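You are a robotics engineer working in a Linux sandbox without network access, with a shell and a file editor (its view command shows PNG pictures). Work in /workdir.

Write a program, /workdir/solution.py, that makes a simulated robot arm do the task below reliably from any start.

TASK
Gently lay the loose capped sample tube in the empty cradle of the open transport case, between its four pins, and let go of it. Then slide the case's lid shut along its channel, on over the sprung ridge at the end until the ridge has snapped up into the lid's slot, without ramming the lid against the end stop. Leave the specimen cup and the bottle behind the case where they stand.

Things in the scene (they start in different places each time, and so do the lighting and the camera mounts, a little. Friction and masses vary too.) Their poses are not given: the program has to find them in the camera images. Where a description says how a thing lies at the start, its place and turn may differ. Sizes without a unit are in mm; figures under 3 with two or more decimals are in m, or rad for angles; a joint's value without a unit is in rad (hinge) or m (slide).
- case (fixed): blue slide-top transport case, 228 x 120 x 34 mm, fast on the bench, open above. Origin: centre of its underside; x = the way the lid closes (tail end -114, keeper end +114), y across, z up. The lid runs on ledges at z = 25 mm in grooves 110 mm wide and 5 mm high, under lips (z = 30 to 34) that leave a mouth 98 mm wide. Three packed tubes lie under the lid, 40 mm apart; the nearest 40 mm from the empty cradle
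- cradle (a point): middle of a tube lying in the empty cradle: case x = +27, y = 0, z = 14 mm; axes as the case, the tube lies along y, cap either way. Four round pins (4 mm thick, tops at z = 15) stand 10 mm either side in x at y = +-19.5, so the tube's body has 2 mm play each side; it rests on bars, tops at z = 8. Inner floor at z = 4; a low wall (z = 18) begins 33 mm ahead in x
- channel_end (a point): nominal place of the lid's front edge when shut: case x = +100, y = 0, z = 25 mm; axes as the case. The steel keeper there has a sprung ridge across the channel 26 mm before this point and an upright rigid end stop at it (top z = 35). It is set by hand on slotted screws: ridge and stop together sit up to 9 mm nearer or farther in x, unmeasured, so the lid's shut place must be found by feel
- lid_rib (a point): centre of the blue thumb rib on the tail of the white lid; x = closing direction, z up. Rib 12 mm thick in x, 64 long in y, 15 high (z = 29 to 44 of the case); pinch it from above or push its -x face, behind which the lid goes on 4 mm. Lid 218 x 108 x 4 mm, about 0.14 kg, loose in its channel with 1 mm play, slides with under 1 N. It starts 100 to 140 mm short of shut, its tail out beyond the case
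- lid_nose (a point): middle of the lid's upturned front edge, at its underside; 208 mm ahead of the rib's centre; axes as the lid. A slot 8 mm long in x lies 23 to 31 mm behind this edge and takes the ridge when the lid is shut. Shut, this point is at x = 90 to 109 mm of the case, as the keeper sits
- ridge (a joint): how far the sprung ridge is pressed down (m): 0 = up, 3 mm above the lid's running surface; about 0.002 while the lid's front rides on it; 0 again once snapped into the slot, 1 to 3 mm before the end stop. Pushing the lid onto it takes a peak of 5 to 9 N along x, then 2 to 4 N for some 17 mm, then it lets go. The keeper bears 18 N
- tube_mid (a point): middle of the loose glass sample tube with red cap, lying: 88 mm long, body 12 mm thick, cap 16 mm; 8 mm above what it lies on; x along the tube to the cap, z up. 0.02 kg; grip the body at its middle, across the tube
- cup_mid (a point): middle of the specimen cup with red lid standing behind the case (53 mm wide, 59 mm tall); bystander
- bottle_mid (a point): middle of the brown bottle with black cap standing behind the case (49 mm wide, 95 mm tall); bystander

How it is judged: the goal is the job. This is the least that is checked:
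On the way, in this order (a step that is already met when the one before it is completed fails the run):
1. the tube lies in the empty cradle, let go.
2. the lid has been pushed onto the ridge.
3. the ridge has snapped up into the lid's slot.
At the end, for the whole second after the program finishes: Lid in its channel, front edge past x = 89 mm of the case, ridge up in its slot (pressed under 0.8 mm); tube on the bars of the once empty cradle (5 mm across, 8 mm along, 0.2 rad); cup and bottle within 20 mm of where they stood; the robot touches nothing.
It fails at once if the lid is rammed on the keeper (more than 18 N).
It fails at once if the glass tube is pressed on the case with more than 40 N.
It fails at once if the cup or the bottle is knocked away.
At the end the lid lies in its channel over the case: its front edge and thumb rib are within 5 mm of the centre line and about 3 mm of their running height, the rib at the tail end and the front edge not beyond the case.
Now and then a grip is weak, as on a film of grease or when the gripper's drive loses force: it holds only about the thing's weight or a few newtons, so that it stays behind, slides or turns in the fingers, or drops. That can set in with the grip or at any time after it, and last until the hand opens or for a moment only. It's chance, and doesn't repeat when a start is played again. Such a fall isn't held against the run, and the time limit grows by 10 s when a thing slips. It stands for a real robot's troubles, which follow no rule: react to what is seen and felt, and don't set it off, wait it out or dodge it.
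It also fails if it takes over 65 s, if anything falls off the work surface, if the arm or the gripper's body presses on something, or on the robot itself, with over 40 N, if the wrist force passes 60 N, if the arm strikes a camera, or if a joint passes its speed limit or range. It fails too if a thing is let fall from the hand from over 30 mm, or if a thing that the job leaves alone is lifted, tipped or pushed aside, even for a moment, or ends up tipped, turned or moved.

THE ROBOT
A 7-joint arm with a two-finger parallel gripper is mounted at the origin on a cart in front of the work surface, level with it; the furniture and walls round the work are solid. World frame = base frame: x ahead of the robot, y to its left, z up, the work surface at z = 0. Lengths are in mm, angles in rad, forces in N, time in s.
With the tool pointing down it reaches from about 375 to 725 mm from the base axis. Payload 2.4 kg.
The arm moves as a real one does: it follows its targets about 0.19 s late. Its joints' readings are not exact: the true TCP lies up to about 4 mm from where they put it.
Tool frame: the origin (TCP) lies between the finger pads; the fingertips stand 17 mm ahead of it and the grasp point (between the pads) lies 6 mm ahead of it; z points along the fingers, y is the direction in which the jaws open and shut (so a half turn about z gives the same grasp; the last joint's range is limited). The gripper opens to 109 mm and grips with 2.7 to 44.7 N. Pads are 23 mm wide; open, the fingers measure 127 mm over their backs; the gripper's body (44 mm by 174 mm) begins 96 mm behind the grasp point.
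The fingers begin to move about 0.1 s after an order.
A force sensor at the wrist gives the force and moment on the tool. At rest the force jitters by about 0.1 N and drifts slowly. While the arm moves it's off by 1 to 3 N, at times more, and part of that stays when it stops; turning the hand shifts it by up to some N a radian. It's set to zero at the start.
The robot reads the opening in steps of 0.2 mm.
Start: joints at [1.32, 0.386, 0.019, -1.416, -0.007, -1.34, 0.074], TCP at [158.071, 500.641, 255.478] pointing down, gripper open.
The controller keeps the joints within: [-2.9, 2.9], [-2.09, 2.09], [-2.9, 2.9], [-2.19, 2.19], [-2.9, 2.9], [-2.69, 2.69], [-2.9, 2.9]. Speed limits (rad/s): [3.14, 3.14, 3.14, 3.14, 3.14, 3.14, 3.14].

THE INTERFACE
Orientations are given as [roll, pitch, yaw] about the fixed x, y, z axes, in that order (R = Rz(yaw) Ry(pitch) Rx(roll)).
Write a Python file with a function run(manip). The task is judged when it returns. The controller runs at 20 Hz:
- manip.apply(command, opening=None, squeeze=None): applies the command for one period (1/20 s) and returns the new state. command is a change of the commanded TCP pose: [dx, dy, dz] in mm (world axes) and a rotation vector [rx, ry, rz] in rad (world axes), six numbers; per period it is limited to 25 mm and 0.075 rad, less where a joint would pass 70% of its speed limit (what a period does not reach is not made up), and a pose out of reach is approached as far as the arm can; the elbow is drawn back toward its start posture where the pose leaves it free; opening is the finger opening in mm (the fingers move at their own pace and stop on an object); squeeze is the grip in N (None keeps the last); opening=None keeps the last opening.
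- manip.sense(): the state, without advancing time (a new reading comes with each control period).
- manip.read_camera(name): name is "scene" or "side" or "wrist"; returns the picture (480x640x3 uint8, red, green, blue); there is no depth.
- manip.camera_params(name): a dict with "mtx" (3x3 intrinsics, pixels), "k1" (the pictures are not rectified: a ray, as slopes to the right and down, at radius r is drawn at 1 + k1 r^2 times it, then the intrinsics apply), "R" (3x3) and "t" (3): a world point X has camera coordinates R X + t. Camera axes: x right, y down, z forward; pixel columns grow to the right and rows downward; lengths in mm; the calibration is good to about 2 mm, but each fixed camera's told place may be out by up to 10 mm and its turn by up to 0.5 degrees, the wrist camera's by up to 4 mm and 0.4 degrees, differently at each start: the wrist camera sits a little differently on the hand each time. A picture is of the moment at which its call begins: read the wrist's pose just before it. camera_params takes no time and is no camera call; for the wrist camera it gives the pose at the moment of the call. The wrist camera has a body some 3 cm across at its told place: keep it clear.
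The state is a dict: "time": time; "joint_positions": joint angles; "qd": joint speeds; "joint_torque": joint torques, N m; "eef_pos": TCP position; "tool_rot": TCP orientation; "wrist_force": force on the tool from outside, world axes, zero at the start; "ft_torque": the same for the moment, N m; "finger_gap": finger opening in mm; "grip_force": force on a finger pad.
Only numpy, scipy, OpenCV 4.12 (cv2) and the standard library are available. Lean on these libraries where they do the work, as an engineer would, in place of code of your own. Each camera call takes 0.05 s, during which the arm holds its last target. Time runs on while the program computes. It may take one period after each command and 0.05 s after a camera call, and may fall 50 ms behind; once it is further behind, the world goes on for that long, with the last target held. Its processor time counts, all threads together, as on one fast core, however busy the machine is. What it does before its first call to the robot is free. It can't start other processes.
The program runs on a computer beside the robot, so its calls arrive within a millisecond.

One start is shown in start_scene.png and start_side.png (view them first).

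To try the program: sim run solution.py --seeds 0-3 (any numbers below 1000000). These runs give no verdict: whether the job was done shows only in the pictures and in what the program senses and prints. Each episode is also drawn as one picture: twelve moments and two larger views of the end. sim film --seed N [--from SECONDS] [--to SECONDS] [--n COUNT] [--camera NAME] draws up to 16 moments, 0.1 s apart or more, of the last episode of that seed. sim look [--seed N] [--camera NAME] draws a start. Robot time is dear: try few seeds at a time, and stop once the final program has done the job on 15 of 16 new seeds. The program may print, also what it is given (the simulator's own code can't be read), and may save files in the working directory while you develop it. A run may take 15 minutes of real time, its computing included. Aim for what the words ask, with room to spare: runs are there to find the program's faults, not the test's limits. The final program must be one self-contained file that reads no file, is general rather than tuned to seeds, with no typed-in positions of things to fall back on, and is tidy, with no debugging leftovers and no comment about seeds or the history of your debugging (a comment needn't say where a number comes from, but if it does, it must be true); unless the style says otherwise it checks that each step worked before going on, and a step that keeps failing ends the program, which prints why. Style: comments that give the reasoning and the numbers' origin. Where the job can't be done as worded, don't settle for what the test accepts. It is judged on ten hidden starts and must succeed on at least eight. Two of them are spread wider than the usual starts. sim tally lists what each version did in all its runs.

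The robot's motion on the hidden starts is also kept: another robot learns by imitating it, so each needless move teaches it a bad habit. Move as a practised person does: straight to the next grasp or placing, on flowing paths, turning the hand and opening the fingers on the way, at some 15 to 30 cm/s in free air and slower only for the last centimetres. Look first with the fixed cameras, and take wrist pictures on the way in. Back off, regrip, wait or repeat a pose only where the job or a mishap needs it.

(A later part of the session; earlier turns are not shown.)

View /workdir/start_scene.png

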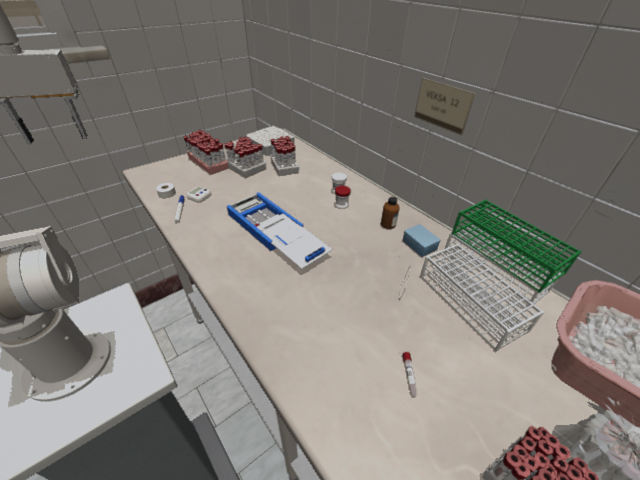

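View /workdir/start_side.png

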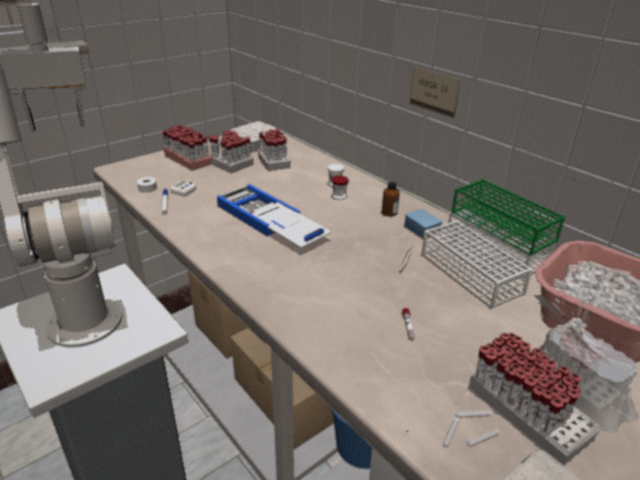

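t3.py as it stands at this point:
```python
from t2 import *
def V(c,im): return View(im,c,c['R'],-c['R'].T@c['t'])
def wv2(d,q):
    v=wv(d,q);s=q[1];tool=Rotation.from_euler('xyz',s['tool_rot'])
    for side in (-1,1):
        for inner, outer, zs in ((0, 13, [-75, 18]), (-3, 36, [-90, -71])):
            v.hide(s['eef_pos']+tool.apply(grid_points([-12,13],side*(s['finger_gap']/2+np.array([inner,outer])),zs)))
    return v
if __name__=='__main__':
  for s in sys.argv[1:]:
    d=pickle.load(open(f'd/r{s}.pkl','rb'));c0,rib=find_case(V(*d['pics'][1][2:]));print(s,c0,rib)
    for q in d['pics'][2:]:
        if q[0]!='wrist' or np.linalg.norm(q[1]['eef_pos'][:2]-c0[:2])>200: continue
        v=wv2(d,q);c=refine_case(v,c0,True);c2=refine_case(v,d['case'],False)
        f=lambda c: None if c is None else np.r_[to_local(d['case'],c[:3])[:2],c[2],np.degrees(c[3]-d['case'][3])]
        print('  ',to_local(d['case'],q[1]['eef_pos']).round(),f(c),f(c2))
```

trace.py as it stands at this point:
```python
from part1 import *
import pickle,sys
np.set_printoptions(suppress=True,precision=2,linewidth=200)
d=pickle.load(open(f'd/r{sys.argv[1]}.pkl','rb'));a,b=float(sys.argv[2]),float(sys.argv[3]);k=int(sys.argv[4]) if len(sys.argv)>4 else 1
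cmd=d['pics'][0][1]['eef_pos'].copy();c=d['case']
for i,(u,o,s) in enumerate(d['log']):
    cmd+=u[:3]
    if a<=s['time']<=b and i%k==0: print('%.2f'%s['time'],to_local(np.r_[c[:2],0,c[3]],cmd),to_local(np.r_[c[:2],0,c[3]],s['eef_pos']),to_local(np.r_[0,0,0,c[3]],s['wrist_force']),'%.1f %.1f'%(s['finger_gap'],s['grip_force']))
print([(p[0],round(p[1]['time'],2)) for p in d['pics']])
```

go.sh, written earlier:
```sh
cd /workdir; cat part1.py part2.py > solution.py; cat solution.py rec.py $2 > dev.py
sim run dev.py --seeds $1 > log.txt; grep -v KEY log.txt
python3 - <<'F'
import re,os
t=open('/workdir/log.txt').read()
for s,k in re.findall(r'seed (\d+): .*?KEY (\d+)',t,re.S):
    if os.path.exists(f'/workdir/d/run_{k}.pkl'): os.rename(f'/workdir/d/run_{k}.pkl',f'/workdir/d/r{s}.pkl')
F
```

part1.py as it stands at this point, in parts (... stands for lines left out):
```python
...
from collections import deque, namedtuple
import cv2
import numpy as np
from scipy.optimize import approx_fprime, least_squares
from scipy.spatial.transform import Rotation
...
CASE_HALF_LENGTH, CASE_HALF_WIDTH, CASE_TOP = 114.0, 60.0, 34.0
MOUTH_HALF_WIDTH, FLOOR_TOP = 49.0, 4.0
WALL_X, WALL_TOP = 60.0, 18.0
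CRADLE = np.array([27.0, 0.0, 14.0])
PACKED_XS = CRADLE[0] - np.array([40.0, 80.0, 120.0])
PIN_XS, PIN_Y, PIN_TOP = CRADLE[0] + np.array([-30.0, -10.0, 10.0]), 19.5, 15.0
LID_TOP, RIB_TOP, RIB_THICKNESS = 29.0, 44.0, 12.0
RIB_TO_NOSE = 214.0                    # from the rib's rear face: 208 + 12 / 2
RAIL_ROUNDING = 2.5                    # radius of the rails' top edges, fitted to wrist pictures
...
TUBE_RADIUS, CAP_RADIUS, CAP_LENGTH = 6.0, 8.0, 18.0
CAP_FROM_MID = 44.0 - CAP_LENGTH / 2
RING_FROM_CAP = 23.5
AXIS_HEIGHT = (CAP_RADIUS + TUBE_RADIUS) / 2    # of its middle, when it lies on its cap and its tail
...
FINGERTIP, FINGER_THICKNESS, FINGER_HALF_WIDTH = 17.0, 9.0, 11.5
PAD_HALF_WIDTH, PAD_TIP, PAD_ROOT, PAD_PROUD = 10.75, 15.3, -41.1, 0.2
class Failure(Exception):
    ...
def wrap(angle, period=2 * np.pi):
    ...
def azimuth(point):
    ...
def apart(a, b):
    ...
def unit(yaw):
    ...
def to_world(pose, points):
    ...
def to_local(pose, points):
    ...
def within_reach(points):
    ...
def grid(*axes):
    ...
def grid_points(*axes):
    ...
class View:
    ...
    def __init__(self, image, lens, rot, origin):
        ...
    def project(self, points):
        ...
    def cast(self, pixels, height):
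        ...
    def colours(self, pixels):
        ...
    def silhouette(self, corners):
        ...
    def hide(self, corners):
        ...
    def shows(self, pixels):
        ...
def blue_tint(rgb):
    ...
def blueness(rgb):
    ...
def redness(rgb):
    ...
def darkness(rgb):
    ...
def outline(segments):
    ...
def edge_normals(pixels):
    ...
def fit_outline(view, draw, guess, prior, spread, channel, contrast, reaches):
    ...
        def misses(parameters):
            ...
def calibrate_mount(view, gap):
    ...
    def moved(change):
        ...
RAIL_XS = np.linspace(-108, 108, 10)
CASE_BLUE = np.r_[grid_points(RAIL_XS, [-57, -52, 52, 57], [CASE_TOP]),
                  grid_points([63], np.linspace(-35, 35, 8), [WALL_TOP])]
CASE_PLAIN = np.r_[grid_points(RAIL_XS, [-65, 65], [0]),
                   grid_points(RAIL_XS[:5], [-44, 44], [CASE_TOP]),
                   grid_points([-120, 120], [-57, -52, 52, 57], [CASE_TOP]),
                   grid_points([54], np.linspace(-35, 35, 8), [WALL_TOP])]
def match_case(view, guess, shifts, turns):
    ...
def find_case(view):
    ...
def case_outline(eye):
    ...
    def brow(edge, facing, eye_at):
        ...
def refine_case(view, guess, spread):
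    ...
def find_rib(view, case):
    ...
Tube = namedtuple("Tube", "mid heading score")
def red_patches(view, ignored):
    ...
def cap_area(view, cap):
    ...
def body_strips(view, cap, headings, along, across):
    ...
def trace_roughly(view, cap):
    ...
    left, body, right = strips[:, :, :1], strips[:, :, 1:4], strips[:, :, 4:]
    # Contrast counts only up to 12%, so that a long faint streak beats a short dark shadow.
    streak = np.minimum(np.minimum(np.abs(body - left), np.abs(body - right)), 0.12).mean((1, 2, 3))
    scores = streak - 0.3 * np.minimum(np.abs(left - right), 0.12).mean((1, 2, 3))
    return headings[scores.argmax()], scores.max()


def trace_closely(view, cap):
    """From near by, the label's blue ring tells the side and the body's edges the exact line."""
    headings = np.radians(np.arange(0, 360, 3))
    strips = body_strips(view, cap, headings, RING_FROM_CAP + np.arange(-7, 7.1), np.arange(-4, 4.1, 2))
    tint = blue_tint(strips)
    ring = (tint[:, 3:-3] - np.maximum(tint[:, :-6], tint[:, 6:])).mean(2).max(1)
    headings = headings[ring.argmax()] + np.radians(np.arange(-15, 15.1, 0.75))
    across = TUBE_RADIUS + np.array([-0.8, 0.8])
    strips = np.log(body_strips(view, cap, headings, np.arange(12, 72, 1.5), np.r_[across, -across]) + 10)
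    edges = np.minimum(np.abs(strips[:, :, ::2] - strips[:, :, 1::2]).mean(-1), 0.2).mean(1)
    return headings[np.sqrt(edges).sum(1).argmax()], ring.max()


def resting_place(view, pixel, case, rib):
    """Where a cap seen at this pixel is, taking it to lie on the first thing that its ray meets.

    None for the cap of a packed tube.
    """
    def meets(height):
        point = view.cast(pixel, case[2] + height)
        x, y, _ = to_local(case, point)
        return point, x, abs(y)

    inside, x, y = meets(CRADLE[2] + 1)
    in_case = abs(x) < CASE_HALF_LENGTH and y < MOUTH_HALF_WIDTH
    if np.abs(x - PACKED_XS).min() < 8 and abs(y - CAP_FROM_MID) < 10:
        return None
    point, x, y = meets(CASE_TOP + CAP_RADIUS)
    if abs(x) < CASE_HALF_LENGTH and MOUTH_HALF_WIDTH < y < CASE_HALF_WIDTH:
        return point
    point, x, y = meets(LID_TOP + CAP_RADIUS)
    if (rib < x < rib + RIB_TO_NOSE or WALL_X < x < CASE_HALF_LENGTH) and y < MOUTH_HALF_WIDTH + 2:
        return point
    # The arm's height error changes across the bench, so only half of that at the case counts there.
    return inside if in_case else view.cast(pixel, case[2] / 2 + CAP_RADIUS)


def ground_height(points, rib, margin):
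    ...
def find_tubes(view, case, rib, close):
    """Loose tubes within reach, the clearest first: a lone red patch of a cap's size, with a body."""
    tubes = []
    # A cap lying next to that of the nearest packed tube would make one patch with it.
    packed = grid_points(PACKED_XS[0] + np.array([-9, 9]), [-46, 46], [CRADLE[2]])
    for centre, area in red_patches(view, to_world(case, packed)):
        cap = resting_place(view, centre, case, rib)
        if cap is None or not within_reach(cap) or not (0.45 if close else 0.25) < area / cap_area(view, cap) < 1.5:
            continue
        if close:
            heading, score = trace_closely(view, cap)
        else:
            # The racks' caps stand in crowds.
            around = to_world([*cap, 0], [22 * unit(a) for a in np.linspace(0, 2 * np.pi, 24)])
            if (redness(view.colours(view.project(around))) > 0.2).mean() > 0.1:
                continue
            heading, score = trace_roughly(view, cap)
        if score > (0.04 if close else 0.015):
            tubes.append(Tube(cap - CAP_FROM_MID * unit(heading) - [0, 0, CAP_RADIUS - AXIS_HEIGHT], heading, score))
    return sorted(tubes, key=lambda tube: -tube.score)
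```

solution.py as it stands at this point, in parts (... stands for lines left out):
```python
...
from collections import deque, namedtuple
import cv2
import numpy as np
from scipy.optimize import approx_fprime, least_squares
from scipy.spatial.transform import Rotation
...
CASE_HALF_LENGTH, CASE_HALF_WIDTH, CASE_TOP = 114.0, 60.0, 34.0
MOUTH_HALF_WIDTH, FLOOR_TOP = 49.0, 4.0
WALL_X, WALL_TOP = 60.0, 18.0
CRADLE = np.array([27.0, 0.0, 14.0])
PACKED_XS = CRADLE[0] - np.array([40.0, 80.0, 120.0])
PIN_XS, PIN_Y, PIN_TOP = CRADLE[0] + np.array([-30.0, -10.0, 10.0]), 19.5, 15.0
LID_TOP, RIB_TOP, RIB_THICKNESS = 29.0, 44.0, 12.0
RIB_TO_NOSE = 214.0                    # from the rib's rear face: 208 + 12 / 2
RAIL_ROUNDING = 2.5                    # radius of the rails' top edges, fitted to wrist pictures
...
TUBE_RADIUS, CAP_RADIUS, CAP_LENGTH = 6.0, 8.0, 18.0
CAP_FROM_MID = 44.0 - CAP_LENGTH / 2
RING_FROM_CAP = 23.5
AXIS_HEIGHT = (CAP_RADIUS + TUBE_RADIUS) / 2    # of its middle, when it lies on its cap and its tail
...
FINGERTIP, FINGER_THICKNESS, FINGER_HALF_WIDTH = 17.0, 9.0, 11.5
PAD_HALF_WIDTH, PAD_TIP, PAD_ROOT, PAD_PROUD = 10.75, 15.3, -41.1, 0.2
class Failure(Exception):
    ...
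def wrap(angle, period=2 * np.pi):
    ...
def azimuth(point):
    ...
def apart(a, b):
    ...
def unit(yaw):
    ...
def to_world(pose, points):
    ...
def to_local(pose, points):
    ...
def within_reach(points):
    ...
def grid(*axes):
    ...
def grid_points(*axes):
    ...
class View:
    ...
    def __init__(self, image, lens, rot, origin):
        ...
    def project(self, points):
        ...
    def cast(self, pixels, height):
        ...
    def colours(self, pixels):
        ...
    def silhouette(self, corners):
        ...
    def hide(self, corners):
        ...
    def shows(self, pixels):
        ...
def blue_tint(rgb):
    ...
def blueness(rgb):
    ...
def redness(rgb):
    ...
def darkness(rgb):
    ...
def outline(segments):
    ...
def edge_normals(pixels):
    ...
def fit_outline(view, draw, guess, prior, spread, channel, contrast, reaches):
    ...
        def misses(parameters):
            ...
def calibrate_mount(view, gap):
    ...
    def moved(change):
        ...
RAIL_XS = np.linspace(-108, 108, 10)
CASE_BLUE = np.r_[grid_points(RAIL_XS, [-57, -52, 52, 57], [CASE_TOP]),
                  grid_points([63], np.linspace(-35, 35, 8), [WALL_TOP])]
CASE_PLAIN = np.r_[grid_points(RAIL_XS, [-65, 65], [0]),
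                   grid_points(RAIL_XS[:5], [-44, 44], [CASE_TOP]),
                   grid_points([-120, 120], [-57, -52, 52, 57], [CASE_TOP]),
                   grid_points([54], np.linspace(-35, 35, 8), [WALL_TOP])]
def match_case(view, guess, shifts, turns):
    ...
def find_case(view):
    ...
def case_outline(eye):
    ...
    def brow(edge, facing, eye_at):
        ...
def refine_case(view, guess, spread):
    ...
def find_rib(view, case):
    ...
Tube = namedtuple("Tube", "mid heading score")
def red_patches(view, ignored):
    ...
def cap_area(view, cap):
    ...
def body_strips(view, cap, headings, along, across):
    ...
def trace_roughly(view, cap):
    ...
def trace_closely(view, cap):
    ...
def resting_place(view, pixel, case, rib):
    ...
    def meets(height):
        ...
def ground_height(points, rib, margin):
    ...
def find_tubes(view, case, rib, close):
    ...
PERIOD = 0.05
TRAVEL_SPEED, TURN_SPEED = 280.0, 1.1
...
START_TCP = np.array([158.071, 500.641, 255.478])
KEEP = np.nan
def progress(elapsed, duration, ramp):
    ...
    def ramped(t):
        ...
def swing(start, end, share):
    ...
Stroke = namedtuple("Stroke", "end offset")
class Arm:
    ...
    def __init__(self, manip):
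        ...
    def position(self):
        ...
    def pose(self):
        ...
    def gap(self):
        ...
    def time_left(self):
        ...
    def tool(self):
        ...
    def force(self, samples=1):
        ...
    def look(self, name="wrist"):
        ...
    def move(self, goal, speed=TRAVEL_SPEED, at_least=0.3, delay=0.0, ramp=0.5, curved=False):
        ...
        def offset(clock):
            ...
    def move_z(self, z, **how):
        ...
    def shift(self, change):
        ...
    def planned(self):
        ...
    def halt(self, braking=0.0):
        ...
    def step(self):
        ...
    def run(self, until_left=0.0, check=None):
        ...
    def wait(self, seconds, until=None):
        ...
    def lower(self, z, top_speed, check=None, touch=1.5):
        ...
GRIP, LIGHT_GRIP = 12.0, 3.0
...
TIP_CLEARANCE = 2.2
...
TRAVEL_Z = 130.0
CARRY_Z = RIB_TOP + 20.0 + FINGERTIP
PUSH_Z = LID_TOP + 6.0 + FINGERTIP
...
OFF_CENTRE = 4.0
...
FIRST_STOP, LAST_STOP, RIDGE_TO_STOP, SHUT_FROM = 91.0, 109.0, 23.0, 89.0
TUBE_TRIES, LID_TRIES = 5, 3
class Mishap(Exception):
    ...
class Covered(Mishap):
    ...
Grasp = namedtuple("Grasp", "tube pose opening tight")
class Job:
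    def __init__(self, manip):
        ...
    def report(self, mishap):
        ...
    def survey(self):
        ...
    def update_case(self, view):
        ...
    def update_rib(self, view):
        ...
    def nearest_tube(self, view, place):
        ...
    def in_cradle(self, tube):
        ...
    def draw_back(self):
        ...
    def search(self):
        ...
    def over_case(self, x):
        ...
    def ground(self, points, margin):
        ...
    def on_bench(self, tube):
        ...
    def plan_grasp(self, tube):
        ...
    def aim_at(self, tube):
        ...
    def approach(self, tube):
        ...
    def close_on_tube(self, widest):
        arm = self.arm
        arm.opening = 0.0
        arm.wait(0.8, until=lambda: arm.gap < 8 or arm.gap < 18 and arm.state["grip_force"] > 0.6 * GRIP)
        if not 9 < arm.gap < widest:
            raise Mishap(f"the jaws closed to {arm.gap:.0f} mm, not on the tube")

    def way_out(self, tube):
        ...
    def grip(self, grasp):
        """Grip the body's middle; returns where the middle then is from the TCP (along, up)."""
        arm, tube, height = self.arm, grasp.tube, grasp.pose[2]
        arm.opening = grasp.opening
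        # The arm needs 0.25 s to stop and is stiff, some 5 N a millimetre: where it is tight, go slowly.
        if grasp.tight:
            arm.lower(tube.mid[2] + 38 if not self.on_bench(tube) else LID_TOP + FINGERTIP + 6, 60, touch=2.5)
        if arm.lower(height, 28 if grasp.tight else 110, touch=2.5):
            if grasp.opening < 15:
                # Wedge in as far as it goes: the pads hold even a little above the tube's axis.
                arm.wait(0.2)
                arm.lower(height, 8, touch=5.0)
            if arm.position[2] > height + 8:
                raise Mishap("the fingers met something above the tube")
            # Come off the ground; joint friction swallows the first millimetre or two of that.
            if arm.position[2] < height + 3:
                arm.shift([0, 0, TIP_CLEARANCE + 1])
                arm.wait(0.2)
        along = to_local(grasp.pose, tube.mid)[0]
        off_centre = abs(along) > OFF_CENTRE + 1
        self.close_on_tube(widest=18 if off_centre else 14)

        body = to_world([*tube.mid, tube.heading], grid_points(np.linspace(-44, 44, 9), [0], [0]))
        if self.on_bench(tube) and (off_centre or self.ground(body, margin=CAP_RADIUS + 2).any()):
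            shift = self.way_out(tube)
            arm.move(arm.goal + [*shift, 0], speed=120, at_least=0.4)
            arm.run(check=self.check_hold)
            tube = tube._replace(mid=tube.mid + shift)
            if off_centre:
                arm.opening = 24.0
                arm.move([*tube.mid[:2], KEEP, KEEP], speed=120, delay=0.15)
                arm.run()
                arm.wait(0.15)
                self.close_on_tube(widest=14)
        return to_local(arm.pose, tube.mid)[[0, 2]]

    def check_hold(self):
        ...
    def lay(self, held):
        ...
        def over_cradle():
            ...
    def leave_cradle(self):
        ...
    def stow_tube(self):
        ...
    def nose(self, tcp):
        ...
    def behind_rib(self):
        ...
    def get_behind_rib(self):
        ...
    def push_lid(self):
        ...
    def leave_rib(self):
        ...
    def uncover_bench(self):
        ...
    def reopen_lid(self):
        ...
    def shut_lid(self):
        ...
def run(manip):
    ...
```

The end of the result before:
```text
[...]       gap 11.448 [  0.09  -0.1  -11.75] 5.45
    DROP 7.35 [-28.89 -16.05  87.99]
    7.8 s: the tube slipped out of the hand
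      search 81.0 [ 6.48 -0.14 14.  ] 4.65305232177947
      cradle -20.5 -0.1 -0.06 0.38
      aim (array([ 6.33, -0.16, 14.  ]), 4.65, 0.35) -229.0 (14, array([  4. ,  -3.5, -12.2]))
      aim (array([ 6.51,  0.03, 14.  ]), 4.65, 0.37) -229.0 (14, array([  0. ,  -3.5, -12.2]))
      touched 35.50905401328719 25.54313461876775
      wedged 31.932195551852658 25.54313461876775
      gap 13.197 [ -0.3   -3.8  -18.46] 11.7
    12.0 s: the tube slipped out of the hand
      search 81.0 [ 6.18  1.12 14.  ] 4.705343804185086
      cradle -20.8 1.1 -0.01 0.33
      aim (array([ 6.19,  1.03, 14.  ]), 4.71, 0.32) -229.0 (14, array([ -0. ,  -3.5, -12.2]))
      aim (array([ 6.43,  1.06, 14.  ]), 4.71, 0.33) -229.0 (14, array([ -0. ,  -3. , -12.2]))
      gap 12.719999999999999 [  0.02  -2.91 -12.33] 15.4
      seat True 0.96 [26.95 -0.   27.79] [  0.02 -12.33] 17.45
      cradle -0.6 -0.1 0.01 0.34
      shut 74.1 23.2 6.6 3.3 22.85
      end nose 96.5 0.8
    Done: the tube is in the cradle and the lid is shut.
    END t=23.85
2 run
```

```bash
cd /workdir; python3 - <<'E'
s=open('part1.py').read()
a=s.index("def trace_closely");b=s.index("def resting_place")
s=s[:a]+'''def trace_closely(view, cap):
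    """From near by, the body shows as two long edges with the label's blue ring between them.

    Either alone could be a shadow or a neighbour's ring, so the score is their product.
    """
    headings = np.radians(np.arange(0, 360, 1.5))
    tint = blue_tint(body_strips(view, cap, headings, RING_FROM_CAP + np.arange(-7, 7.1), np.arange(-4, 4.1, 2)))
    ring = np.clip((tint[:, 3:-3] - np.maximum(tint[:, :-6], tint[:, 6:])).mean(2).max(1), 0, 0.08) / 0.08
    across = TUBE_RADIUS + np.array([-0.8, 0.8])
    strips = np.log(body_strips(view, cap, headings, np.arange(12, 72, 2), np.r_[across, -across]) + 10)
    edges = np.minimum(np.abs(strips[:, :, ::2] - strips[:, :, 1::2]).mean(-1), 0.2).mean(1) / 0.2
    scores = ring * np.sqrt(edges.prod(1))
    return headings[scores.argmax()], scores.max()


'''+s[b:]
open('part1.py','w').write(s)
E
cat > t7.py <<'E'
from t3 import *
import glob,time
for f in sorted(glob.glob('d/r*.pkl'),key=lambda f:int(f[3:-4])):
    d=pickle.load(open(f,'rb'));o=[];c=d['case']
    for i,q in enumerate(d['pics']):
        if q[0]=='wrist' and i>2 and q[1]['finger_gap']>18 and q[1]['eef_pos'][2]<140:
            v=wv2(d,q);t0=time.process_time();T=find_tubes(v,c,-228,True);t0=time.process_time()-t0
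            o.append('|'.join('(%.0f,%.0f %.0f° %.2f)'%(*to_local(c,t.mid)[:2],np.degrees(wrap(t.heading-c[3])),t.score) for t in T) or '-')
    print(f[2:-4],*o)
print(t0)
E
OMP_NUM_THREADS=1 python3 t7.py
```

```text
r0 (-424,-148 -6° 0.90) (27,-3 -90° 0.84)
r1 (-497,-16 -79° 0.80) (27,-2 -90° 0.79)
r2 (-280,-27 -116° 0.82) (22,-1 -86° 0.74) (22,-1 -86° 0.80) (22,-1 -86° 0.80) (22,-1 -86° 0.79) (23,-1 -94° 0.88)
r3 (-432,-68 161° 0.89) (25,1 93° 0.65)
r4 (-341,-77 -146° 0.80) (26,-1 -91° 0.81)
r5 (-449,-60 -143° 0.66) (-449,-61 -143° 0.63) (26,-1 -90° 0.80)
r6 (-419,96 158° 0.62) (-418,96 153° 0.72) (26,-0 95° 0.77)
r7 (-461,161 -42° 0.79) (-461,160 -40° 0.82) (27,-0 -90° 0.85)
r8 (-522,146 78° 0.88) (-522,146 78° 0.82) (26,-1 93° 0.78)
r9 (-468,-9 8° 0.72) (-468,-9 8° 0.72) (27,-1 -91° 0.82)
r10 (-425,78 -100° 0.80) (-425,77 -100° 0.85) (27,-1 -91° 0.72)
r11 (-617,-27 -120° 0.79) (-615,-28 -122° 0.76) (27,-0 -93° 0.80)
r12 (-620,98 42° 0.82) (-620,98 42° 0.79) (26,-1 94° 0.71)
r13 (-366,-74 10° 0.77) (-365,-75 10° 0.74) (26,-1 -89° 0.77)
r14 (-542,272 162° 0.70) (-541,273 162° 0.77) - (-545,267 159° 0.73) (-544,267 159° 0.87) (26,-0 94° 0.68)
r15 (-436,-78 73° 0.76) (-435,-78 73° 0.70) (-225,-54 136° 0.56) - (-224,-54 136° 0.38) (-221,-55 134° 0.73) (-222,-56 134° 0.66) (-221,-55 134° 0.69) (26,-0 91° 0.82)
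r16 (-598,85 -30° 0.75) (-598,85 -30° 0.67) - (-204,31 -69° 0.77) (-205,31 -68° 0.71) (26,-1 -90° 0.85)
r17 (-475,53 -75° 0.73) (-475,53 -75° 0.74) - (-131,17 -85° 0.65) (-131,17 -85° 0.67) (26,-0 -90° 0.80)
r18 (-536,-131 163° 0.78) (-536,-131 163° 0.79) (6,6 88° 0.87) (6,6 88° 0.94) (6,6 88° 0.92) (5,6 87° 0.73) - (4,6 91° 0.68) (6,6 88° 0.84) (6,6 88° 0.84) (5,7 88° 0.78) (6,5 88° 0.84) (6,5 90° 0.90) (6,5 90° 0.94) (7,5 90° 0.94) (9,6 90° 0.89) (9,6 90° 0.90) (9,7 90° 0.91) (9,7 90° 0.88) (9,7 90° 0.89)
r19 (-302,-79 -40° 0.71) (-301,-79 -40° 0.85) (6,0 -93° 0.78) (6,0 -93° 0.79) (7,0 -94° 0.74) (6,2 -91° 0.76) (6,2 -91° 0.78) (6,2 -91° 0.81) (26,-0 -90° 0.81)
r20 (-487,-118 1° 0.91) (-487,-119 1° 0.87) (27,2 -91° 0.69)
r32 (-241,-55 162° 0.66) (-240,-55 162° 0.70) (25,1 95° 0.64)
r47 (-248,-123 137° 0.82) (-247,-123 137° 0.85) (26,1 94° 0.77)
0.014963288999999769
```

```bash
cd /workdir; python3 - <<'E'
s=open('part1.py').read()
s=s.replace("(0.04 if close else 0.015)","(0.2 if close else 0.015)")
open('part1.py','w').write(s)
s=open('part2.py').read()
s=s.replace('''            # Come off the ground; joint friction swallows the first millimetre or two of that.
            if arm.position[2] < height + 3:
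                arm.shift([0, 0, TIP_CLEARANCE + 1])
                arm.wait(0.2)
''','''            # Take the weight off the fingers; joint friction swallows most of so small a move.
            arm.shift([0, 0, 2.5])
            arm.wait(0.25)
''')
s=s.replace('''        arm.wait(0.8, until=lambda: arm.gap < 8 or arm.gap < 18 and arm.state["grip_force"] > 0.6 * GRIP)
        if not 9 < arm.gap < widest:''','''        arm.wait(0.8, until=lambda: arm.gap < 8 or arm.gap < widest and arm.state["grip_force"] > 0.6 * GRIP)
        if not 9 < arm.gap < widest:''').replace("widest=18 if off_centre else 14","widest=17 if off_centre else 13").replace("widest=14","widest=13")
open('part2.py','w').write(s)
E
bash go.sh 60-71 | grep -v "  match\|peaks.*xx"
```

```text
seed 60: ran (18.16 s, 0.06 s of it while the program computed)
  peaks (forces smoothed over 0.04 s; joint_speed as a share of its limit): {'wrist_N': 7.73, 'joint_speed': 0.31}
  printed:
      case [423.53  55.9   -3.38   1.82] [ -44.01 -158.87  168.44]
      aim (array([-293.59,  -78.59,    8.69]), 2.08, 0.69) -231.5 (30, array([  0. ,   0. , -12.2]))
      aim (array([-291.27,  -79.47,    8.69]), 2.11, 0.73) -230.0 (30, array([  0. ,   0. , -12.2]))
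      gap 11.448 [  0.06  -0.03 -11.98] 5.5583
      case [423.62  62.18  -2.63   1.82] [21.23  1.11 70.34]
      case [423.75  62.6   -1.91   1.82] [26.13  0.31 57.75]
      seat True 0.52 [26.96  0.08 27.  ] [  0.06 -11.98] 9.5083
      cradle -3.2 0.9 -0.02 0.51
      shut 83.4 23.4 6.3 3.0 15.8083
      end nose 106.0 0.8
    Done: the tube is in the cradle and the lid is shut.
    END t=16.81
seed 61: ran (17.3 s)
  peaks (forces smoothed over 0.04 s; joint_speed as a share of its limit): {'wrist_N': 7.26, 'joint_speed': 0.19}
  printed:
      case [517.72 170.5   -1.69   1.68] [-14.88  15.97 187.69]
      aim (array([-374.6 ,   82.43,    7.84]), 3.53, 0.77) -242.0 (30, array([  0. ,   0. , -12.2]))
      aim (array([-374.55,   82.79,    7.84]), 3.56, 0.81) -242.0 (30, array([  0. ,   0. , -12.2]))
      gap 11.448 [  0.26   0.66 -10.72] 5.35
      case [518.52 171.6   -1.82   1.68] [26.   -0.37 72.49]
      seat False 0.69 [27.01  0.28 25.92] [  0.26 -10.72] 8.85
      cradle -1.0 0.4 0.02 0.78
      shut 76.6 22.9 5.2 2.6 14.95
      end nose 98.5 0.9
    Done: the tube is in the cradle and the lid is shut.
    END t=15.95
seed 62: ran (18.25 s)
  peaks (forces smoothed over 0.04 s; joint_speed as a share of its limit): {'wrist_N': 8.19, 'joint_speed': 0.41}
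  printed:
      case [627.52  90.57  -1.79   1.47] [-28.58  -5.51 180.37]
      aim (array([-483.62,   -0.01,    7.9 ]), 0.05, 0.76) -218.5 (30, array([  0. ,   0. , -12.2]))
      aim (array([-483.52,   -0.32,    7.9 ]), 0.05, 0.81) -218.5 (30, array([  0. ,   0. , -12.2]))
      gap 11.448 [  0.08   0.01 -12.32] 6.0
      case [627.67  91.13  -1.79   1.47] [28.51 -1.4  73.62]
      seat True 1.01 [26.96  0.08 27.84] [  0.08 -12.32] 9.8
      cradle -0.1 -0.3 -0.00 0.74
      shut 80.7 23.4 5.6 2.7 15.9
      end nose 103.0 1.1
    Done: the tube is in the cradle and the lid is shut.
    END t=16.90
seed 63: ran (17.7 s)
  peaks (forces smoothed over 0.04 s; joint_speed as a share of its limit): {'wrist_N': 8.4, 'joint_speed': 0.22}
  printed:
      case [436.28 146.16  -1.89   1.57] [  18.78 -118.16  195.94]
      aim (array([-546.01,  -45.51,    7.94]), 3.85, 0.76) -233.5 (30, array([  0. ,   0. , -12.2]))
      aim (array([-545.54,  -45.79,    7.94]), 3.85, 0.74) -233.5 (30, array([  0. ,   0. , -12.2]))
      gap 11.448 [  0.42   1.18 -10.24] 5.95
      case [436.38 148.04  -2.09   1.58] [25.82 -1.63 72.86]
      seat True 1.29 [27.    0.43 26.04] [  0.42 -10.24] 10.0
      cradle -1.1 -0.3 0.02 0.80
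      shut 72.1 23.2 7.0 3.4 15.35
      end nose 94.5 0.8
    Done: the tube is in the cradle and the lid is shut.
    END t=16.35
seed 64: ran (17.6 s)
  peaks (forces smoothed over 0.04 s; joint_speed as a share of its limit): {'wrist_N': 7.95, 'joint_speed': 0.2}
  printed:
      case [633.85  22.44  -1.9    1.48] [-27.8   48.55 166.54]
      aim (array([-293.29,   71.24,    7.95]), 1.63, 0.68) -240.5 (30, array([  0. ,   0. , -12.2]))
      aim (array([-293.11,   71.12,    7.95]), 1.63, 0.78) -240.0 (30, array([  0. ,   0. , -12.2]))
      gap 11.448 [  0.26  -0.07 -11.39] 5.6
      case [634.74  22.75  -1.97   1.48] [27.48 -0.71 73.12]
      seat True 0.82 [26.96  0.24 26.71] [  0.26 -11.39] 9.05
      cradle -1.0 -0.3 0.06 0.73
      shut 83.5 23.3 5.0 2.7 15.25
      end nose 106.0 0.8
    Done: the tube is in the cradle and the lid is shut.
    END t=16.25
seed 65: ran (23.0 s, 0.05 s of it while the program computed)
  peaks (forces smoothed over 0.04 s; joint_speed as a share of its limit): {'wrist_N': 7.3, 'joint_speed': 0.45}
  printed:
      case [544.5    2.13  -2.85   1.44] [ -4.08  -4.14 170.56]
      aim (array([-267.11,   13.2 ,    8.43]), 3.03, 0.67) -235.5 (30, array([  0. ,   0. , -12.2]))
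      aim (array([-266.06,   12.76,    8.43]), 3.03, 0.72) -234.5 (30, array([  0. ,   0. , -12.2]))
      drag [ -3.21 -24.79   0.  ] 0.0
      gap 11.607 [ -4.32  -1.2  -12.11] 6.1
    6.5 s: the tube slipped out of the hand
      search 81.0 [-282.93   14.29    8.43] 3.061058836674378
      cradle -309.9 14.3 1.49 0.75
      aim (array([-282.94,   14.27,    8.43]), 3.06, 0.76) -235.0 (30, array([  0. ,   0. , -12.2]))
      aim (array([-283.08,   14.19,    8.43]), 3.06, 0.77) -235.0 (30, array([  0. ,   0. , -12.2]))
      drag [-1.29 -9.92  0.  ] 0.0
      gap 11.448 [ -4.34  -0.74 -12.2 ] 9.6
      case [544.35   5.69  -2.23   1.44] [24.77 -5.99 69.83]
      seat True 25.05 [23.94 -5.16 51.75] [ -4.34 -12.2 ] 12.7
      cradle -1.0 -2.0 0.05 0.69
      shut 85.2 23.4 5.7 2.2 20.65
      end nose 107.5 1.1
    Done: the tube is in the cradle and the lid is shut.
    END t=21.65
seed 66: ran (18.35 s)
  peaks (forces smoothed over 0.04 s; joint_speed as a share of its limit): {'wrist_N': 8.52, 'joint_speed': 0.2}
  printed:
      case [673.13  91.53  -2.32   1.64] [-38.15  89.73 184.77]
      aim (array([-495.25,  242.38,    8.16]), 0.72, 0.75) -230.5 (30, array([  0. ,   0. , -12.2]))
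      aim (array([-495.6 ,  242.78,    8.16]), 0.69, 0.81) -230.5 (30, array([  0. ,   0. , -12.2]))
      gap 11.448 [  0.46   0.37 -10.67] 6.0
      case [674.49  91.79  -2.02   1.64] [26.71  0.28 73.39]
      seat False 0.67 [27.04  0.47 25.84] [  0.46 -10.67] 10.1
      cradle -1.0 0.1 0.04 0.79
      shut 76.5 23.4 5.8 3.5 16.0
      end nose 99.0 0.8
    Done: the tube is in the cradle and the lid is shut.
    END t=17.00
seed 67: ran (17.6 s)
  peaks (forces smoothed over 0.04 s; joint_speed as a share of its limit): {'wrist_N': 8.04, 'joint_speed': 0.21}
  printed:
      case [499.8   14.18  -3.58   1.47] [-29.67 -35.33 175.61]
      aim (array([-323.33,   35.49,    8.79]), 0.84, 0.77) -236.5 (30, array([  0. ,   0. , -12.2]))
      aim (array([-322.74,   34.81,    8.79]), 0.84, 0.9) -236.5 (30, array([  0. ,   0. , -12.2]))
      gap 11.448 [  0.52   0.22 -10.77] 5.6
      case [501.61  19.37  -2.75   1.48] [21.77  0.29 69.88]
      case [502.03  19.72  -1.82   1.48] [25.69  2.37 56.79]
      seat False 0.55 [26.96  0.51 25.82] [  0.52 -10.77] 9.65
      cradle -1.3 -0.2 0.09 0.71
      shut 79.2 22.8 5.1 3.0 15.25
      end nose 101.5 0.5
    Done: the tube is in the cradle and the lid is shut.
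    END t=16.25
seed 68: ran (17.95 s)
  peaks (forces smoothed over 0.04 s; joint_speed as a share of its limit): {'wrist_N': 7.97, 'joint_speed': 0.21}
  printed:
      case [540.54 130.8   -1.02   1.64] [-10.92 -14.94 189.66]
      aim (array([-504.09,  113.28,    7.51]), -1.46, 0.79) -230.0 (30, array([  0. ,   0. , -12.2]))
      aim (array([-503.67,  112.81,    7.51]), -1.46, 0.8) -230.0 (30, array([  0. ,   0. , -12.2]))
      gap 11.448 [  0.2   -0.16 -11.38] 5.85
      case [540.98 131.95  -1.48   1.64] [26.85 -1.08 72.49]
      seat True 0.89 [26.96  0.2  26.76] [  0.2  -11.38] 9.8
      cradle -0.4 -0.0 0.01 0.83
      shut 85.9 23.3 5.5 3.0 15.6
      end nose 108.5 0.7
    Done: the tube is in the cradle and the lid is shut.
    END t=16.60
seed 69: ran (17.7 s)
  peaks (forces smoothed over 0.04 s; joint_speed as a share of its limit): {'wrist_N': 8.21, 'joint_speed': 0.19}
  printed:
      case [613.33  30.6   -1.72   1.69] [-10.26  13.5  167.64]
      aim (array([-296.65,   81.1 ,    7.86]), 3.1, 0.77) -244.5 (30, array([  0. ,   0. , -12.2]))
      aim (array([-296.47,   80.74,    7.86]), 3.1, 0.78) -244.5 (30, array([  0. ,   0. , -12.2]))
      gap 11.448 [  0.34   0.7  -10.01] 5.65
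      case [614.54  31.21  -1.86   1.69] [26.36 -0.68 73.03]
      seat True 0.85 [27.01  0.4  25.36] [  0.34 -10.01] 9.4
      cradle -0.0 0.2 -0.02 0.73
      shut 77.2 22.8 5.6 3.2 15.35
      end nose 99.0 1.0
    Done: the tube is in the cradle and the lid is shut.
    END t=16.35
seed 70: ran (17.35 s)
  peaks (forces smoothed over 0.04 s; joint_speed as a share of its limit): {'wrist_N': 7.34, 'joint_speed': 0.33}
  printed:
      case [542.2   83.95  -1.76   1.81] [ -1.13  49.55 182.53]
      aim (array([-304.35,  228.01,    7.88]), 2.25, 0.61) -227.0 (30, array([  0. ,   0. , -12.2]))
      aim (array([-304.26,  227.54,    7.88]), 2.25, 0.6) -227.0 (30, array([  0. ,   0. , -12.2]))
      gap 11.448 [  0.02  -0.07 -11.9 ] 5.35
      case [542.93  84.24  -1.4    1.81] [27.86 -1.29 72.57]
      seat False 0.56 [26.97  0.02 26.96] [  0.02 -11.9 ] 8.8
      cradle 0.4 0.2 0.08 0.70
      shut 81.5 23.3 5.2 2.4 15.0
      end nose 104.0 0.8
    Done: the tube is in the cradle and the lid is shut.
    END t=16.00
seed 71: ran (17.85 s)
  peaks (forces smoothed over 0.04 s; joint_speed as a share of its limit): {'wrist_N': 8.43, 'joint_speed': 0.25}
  printed:
      case [484.39 156.08  -1.11   1.64] [   6.46 -122.42  190.84]
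      aim (array([-565.12,  -61.82,    7.56]), 2.1, 0.87) -230.5 (30, array([  0. ,   0. , -12.2]))
      aim (array([-564.9 ,  -61.9 ,    7.56]), 2.1, 0.84) -230.5 (30, array([  0. ,   0. , -12.2]))
      gap 11.448 [  0.04  -0.06 -11.82] 6.1
      case [484.07 157.68  -1.93   1.65] [26.97 -2.06 72.98]
      seat True 1.61 [26.97 -0.02 27.92] [  0.04 -11.82] 10.2
      cradle -0.5 -0.1 0.08 0.78
      shut 72.2 23.2 6.4 3.0 15.5
      end nose 94.5 0.9
    Done: the tube is in the cradle and the lid is shut.
    END t=16.50
12 run
```

```bash
cd /workdir; python3 trace.py 65 5.3 7; sim film --seed 65 --from 5.3 --to 16 --n 16 --camera wrist; python3 - <<'E'
import pickle,glob,numpy as np
for s in list(range(60,72)):
    d=pickle.load(open(f'd/r{s}.pkl','rb'));L=d['log'];F=np.array([x[2]['wrist_force'] for x in L]);z=np.array([x[2]['eef_pos'][2] for x in L]);t=np.array([x[2]['time'] for x in L]);g=np.array([x[2]['grip_force'] for x in L]);gap=np.array([x[2]['finger_gap'] for x in L])
    m=(z<32)&(t>8);k=(z<25)&(t<7);h=(z>35)&(gap>9)&(gap<12)&(np.array([x[1] for x in L])==0)&(t<9)
    print(s,'lay Fz %.1f  pick Fz %.1f  min grip %.1f'%(F[m,2].max()-np.median(F[m,2]),F[k,2].max()-np.median(F[k,2]),g[h].min() if h.any() else -1))
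E
```

View /workdir/pics/part_1_65.png

```text
5.30 [-269.93   13.07   17.56] [-271.41   12.39   18.1 ] [-0.45 -0.16  0.18] 30.1 0.0
5.35 [-269.93   13.07   17.56] [-271.15   12.3    17.99] [-0.16 -0.19  0.23] 30.1 0.0
5.40 [-269.93   13.07   17.56] [-270.72   12.16   17.85] [-0.21 -0.09  0.43] 26.9 0.0
5.45 [-269.93   13.07   17.56] [-270.39   12.06   17.74] [-0.32 -0.09  0.15] 21.0 0.0
5.50 [-269.93   13.07   17.56] [-270.11   12.     17.63] [-0.24 -0.13  0.28] 14.0 0.0
5.55 [-269.93   13.07   17.56] [-269.96   11.94   17.58] [-0.21 -0.12  0.92] 11.4 12.0
5.60 [-270.06   13.07   17.56] [-269.95   11.92   17.55] [-0.33  0.14  1.86] 11.4 12.0
5.65 [-270.95   13.06   17.56] [-269.95   11.92   17.53] [-0.12  0.31  3.08] 11.4 12.0
5.70 [-273.09   13.06   17.56] [-269.95   11.91   17.52] [-0.05  0.63  4.36] 11.4 12.0
5.75 [-276.56   13.06   17.56] [-269.92   11.77   17.29] [-0.18 -0.27 -0.25] 11.6 2.8
5.80 [-280.97   13.05   17.56] [-270.09   11.71   17.24] [-0.38 -0.37  0.07] 11.6 0.6
5.85 [-285.63   13.04   17.56] [-270.17   11.96   17.22] [-0.05  0.47  0.33] 11.6 0.5
5.90 [-289.75   13.04   17.56] [-272.34   11.85   17.2 ] [ 0.8  -0.91 -0.  ] 11.6 0.4
5.95 [-292.74   13.03   17.56] [-276.88   11.94   17.43] [ 0.45 -0.83 -0.19] 11.6 0.4
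6.00 [-294.37   13.03   17.56] [-281.52   11.97   17.59] [-0.13 -0.71 -0.13] 11.6 0.4
6.05 [-294.9    13.03   17.56] [-285.94   12.1    17.66] [ 0.24  0.48 -0.25] 11.6 0.4
6.10 [-294.93   13.03   17.56] [-290.16   12.48   17.69] [0.61 0.5  0.68] 11.6 0.4
6.15 [-294.93   13.03   17.66] [-294.28   13.13   17.72] [-1.09  0.78 -0.17] 11.6 0.4
6.20 [-294.93   13.03   18.34] [-295.53   13.13   17.77] [-0.08 -0.01 -0.16] 11.6 0.4
6.25 [-294.93   13.03   20.09] [-295.46   12.95   17.79] [-0.06 -0.09  0.14] 11.6 0.4
6.30 [-294.93   13.03   23.24] [-295.41   12.74   17.96] [-0.09 -0.23  0.07] 11.6 0.4
6.35 [-294.93   13.03   27.91] [-295.18   12.74   18.17] [-0.08 -0.62  0.07] 11.6 0.4
6.40 [-294.93   13.03   34.  ] [-294.82   12.9    18.82] [-0.04 -0.23 -0.3 ] 11.6 0.4
6.45 [-294.93   13.03   41.16] [-294.47   13.07   21.26] [ 0.16 -0.06 -0.41] 11.6 0.4
6.50 [-294.93   13.03   48.92] [-294.33   13.04   25.5 ] [-0.26  0.25 -0.65] 11.6 0.4
6.55 [-294.93   13.03   56.71] [-294.32   12.69   31.16] [ 0.06 -0.13 -0.37] 8.7 0.0
6.60 [-294.93   13.03   63.76] [-294.32   12.27   37.88] [ 0.54  0.01 -0.84] 3.0 0.0
6.65 [-294.93   13.03   70.04] [-294.39   11.91   45.17] [-0.05 -0.81 -0.14] 1.1 0.0
6.70 [-294.93   13.03   75.55] [-294.48   11.66   52.53] [ 0.51 -0.24  0.56] 4.3 0.0
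6.75 [-294.93   13.03   79.12] [-294.54   11.48   59.58] [ 0.43 -0.52  0.05] 10.2 0.0
6.80 [-294.93   13.03   80.54] [-294.59   11.37   65.98] [ 0.97 -0.63  0.89] 14.0 0.0
6.85 [-294.93   13.03   80.78] [-294.65   11.28   71.32] [ 0.33 -0.32  0.61] 15.3 0.0
6.90 [-294.93   13.03   80.78] [-294.65   11.27   75.21] [0.06 0.17 0.52] 18.9 0.0
6.95 [-294.93   13.03   80.78] [-294.61   11.37   77.67] [0.24 0.14 0.41] 25.0 0.0
7.00 [-294.93   13.03   80.78] [-294.55   11.53   79.07] [-0.04  0.06 -0.02] 32.0 0.0
[('wrist', 0.0), ('scene', 0.1), ('side', 0.15), ('wrist', 2.8), ('wrist', 3.65), ('wrist', 4.15), ('wrist', 7.15), ('wrist', 7.3), ('wrist', 7.8), ('wrist', 12.35), ('wrist', 15.1), ('wrist', 16.0), ('wrist', 21.6), ('wrist', 21.65)]
picture: /workdir/pics/part_1_65.png
60 lay Fz 3.0  pick Fz 5.1  min grip 12.0
61 lay Fz 0.3  pick Fz 0.5  min grip 6.6
62 lay Fz 7.8  pick Fz 0.3  min grip 12.0
63 lay Fz 7.7  pick Fz 0.5  min grip 12.0
64 lay Fz 3.0  pick Fz 5.4  min grip 12.0
65 lay Fz 4.1  pick Fz 4.2  min grip -1.0
66 lay Fz 1.8  pick Fz 2.1  min grip 12.0
67 lay Fz 0.3  pick Fz 1.2  min grip 12.0
68 lay Fz 4.3  pick Fz 5.3  min grip 12.0
69 lay Fz 4.6  pick Fz 0.6  min grip 12.0
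70 lay Fz 1.8  pick Fz 6.9  min grip 12.0
71 lay Fz 8.2  pick Fz 4.9  min grip 12.0
```

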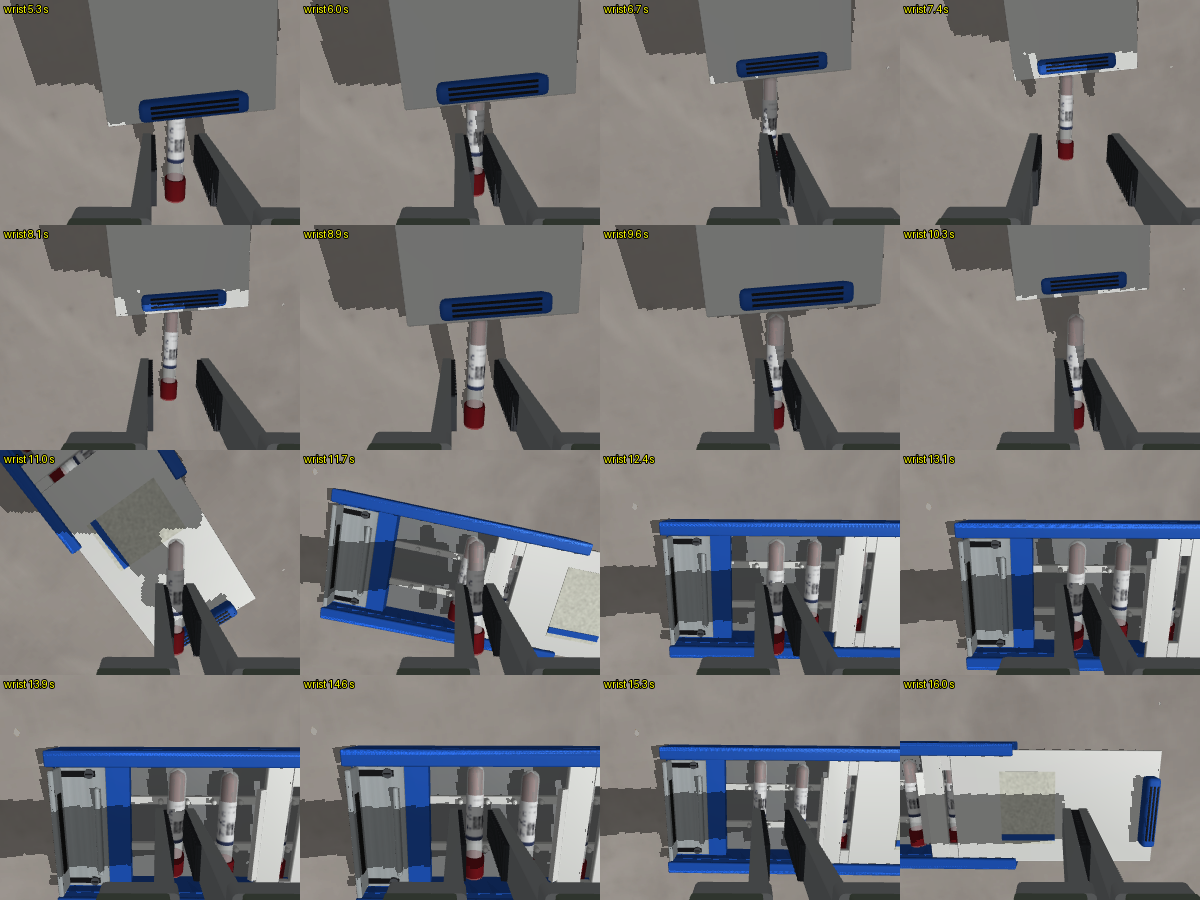

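```bash
cd /workdir; cat > t8.py <<'E'
from t3 import *
import glob
for f in sorted(glob.glob('d/r*.pkl'),key=lambda f:int(f[3:-4])):
    d=pickle.load(open(f,'rb'));c=d['case'];o=[]
    for i,q in enumerate(d['pics']):
        s=q[1]
        if q[0]=='wrist' and 10<s['finger_gap']<13 and s['grip_force']>5 and to_local(c,s['eef_pos'])[0]>15:
            v=wv(d,q);xs=np.arange(-60,60.1,.5);pose=np.r_[s['eef_pos'],s['tool_rot'][2]]
            r=redness(v.colours(v.project(to_world(pose,grid(xs,[-7,-6,-5],[-11.5])[:,:,0])))).max(1)
            k=xs[r>max(.15,r.max()/2)]
            o.append('%.1f..%.1f n=%.1f c=%.1f r=%.2f'%(k[0],k[-1],len(k)/2,(k[0]+k[-1])/2,r.max()) if len(k) else '-')
    print(f[2:-4],d['mount'][1].round(1),*o)
E
python3 t8.py
```

```text
r0 [  71.3  -22.5 -159.1] 28.0..44.5 n=17.0 c=36.2 r=0.76 28.0..46.0 n=17.5 c=37.0 r=0.73
r1 [  70.9  -18.2 -159.6] 24.5..44.0 n=19.5 c=34.2 r=0.53
r2 [  72.   -21.4 -160.8] 24.0..44.0 n=20.5 c=34.0 r=0.66 24.0..44.0 n=20.5 c=34.0 r=0.70 24.0..44.0 n=20.5 c=34.0 r=0.70
r3 [  69.2  -21.  -158.5] -47.0..-26.0 n=20.5 c=-36.5 r=0.65
r4 [  68.2  -20.4 -163.5] 24.0..43.5 n=19.0 c=33.8 r=0.64
r5 [  66.4  -21.7 -161.7] 24.5..44.0 n=20.0 c=34.2 r=0.67
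r6 [  69.3  -21.7 -157.6] -45.0..-23.5 n=22.0 c=-34.2 r=0.73
r7 [  69.3  -19.4 -159.2] 26.0..44.5 n=19.0 c=35.2 r=0.73
r8 [  70.1  -19.3 -159.4] -45.5..-23.0 n=23.0 c=-34.2 r=0.67
r9 [  69.4  -22.1 -159. ] 25.5..45.0 n=20.0 c=35.2 r=0.49
r10 [  71.5  -18.2 -162.3] 25.5..45.0 n=19.5 c=35.2 r=0.72
r11 [  72.   -21.6 -161.7] 25.0..44.0 n=19.5 c=34.5 r=0.74
r12 [  67.9  -20.9 -157.7] -45.0..-23.5 n=22.0 c=-34.2 r=0.75
r13 [  70.1  -22.6 -158. ] 26.0..45.0 n=19.5 c=35.5 r=0.56
r14 [  71.3  -21.9 -159.5] -44.5..-23.0 n=22.0 c=-33.8 r=0.53
r15 [  68.3  -17.2 -158.1] -44.5..-23.0 n=22.0 c=-33.8 r=0.56 -44.5..-23.0 n=22.0 c=-33.8 r=0.57
r16 [  71.1  -19.9 -158.4] 25.5..45.0 n=19.5 c=35.2 r=0.46
r17 [  67.   -20.  -157.6] 25.5..44.5 n=19.5 c=35.0 r=0.70
r18 [  71.7  -21.4 -157.5]
r19 [  70.5  -18.9 -160.2] 25.5..44.5 n=19.5 c=35.0 r=0.72
r20 [  68.9  -20.9 -158.8]
r32 [  69.1  -20.5 -158.5] -46.5..-25.5 n=21.5 c=-36.0 r=0.70 -46.5..-25.5 n=21.5 c=-36.0 r=0.69
r47 [  67.4  -19.3 -162.9] -45.0..-24.0 n=21.5 c=-34.5 r=0.69
r60 [  66.5  -22.8 -160.6] -40.5..-24.0 n=17.0 c=-32.2 r=0.73 -40.5..-24.0 n=17.0 c=-32.2 r=0.74
r61 [  70.9  -18.6 -161.3] 25.0..42.5 n=18.0 c=33.8 r=0.54
r62 [  71.4  -20.  -159.2] 25.5..44.0 n=17.0 c=34.8 r=0.75
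r63 [  70.3  -18.4 -160.8] 25.0..44.5 n=20.0 c=34.8 r=0.66
r64 [  68.3  -19.3 -163.1] -45.0..-23.0 n=22.5 c=-34.0 r=0.71
r65 [  71.3  -18.5 -157.8] -45.0..-23.5 n=22.0 c=-34.2 r=0.70
r66 [  69.2  -17.6 -161.2] -45.5..-23.5 n=22.5 c=-34.5 r=0.55
r67 [  71.5  -23.  -161.8] -45.0..-23.5 n=21.5 c=-34.2 r=0.71 -45.5..-23.5 n=22.0 c=-34.5 r=0.68
r68 [  68.6  -20.3 -158.6] 26.0..45.0 n=19.5 c=35.5 r=0.53
r69 [  66.2  -21.3 -160. ] 24.5..44.5 n=20.5 c=34.5 r=0.41
r70 [  69.3  -17.5 -159. ] -45.0..-23.5 n=22.0 c=-34.2 r=0.51
r71 [  70.5  -20.3 -160.3] -45.0..-23.5 n=22.0 c=-34.2 r=0.75
```

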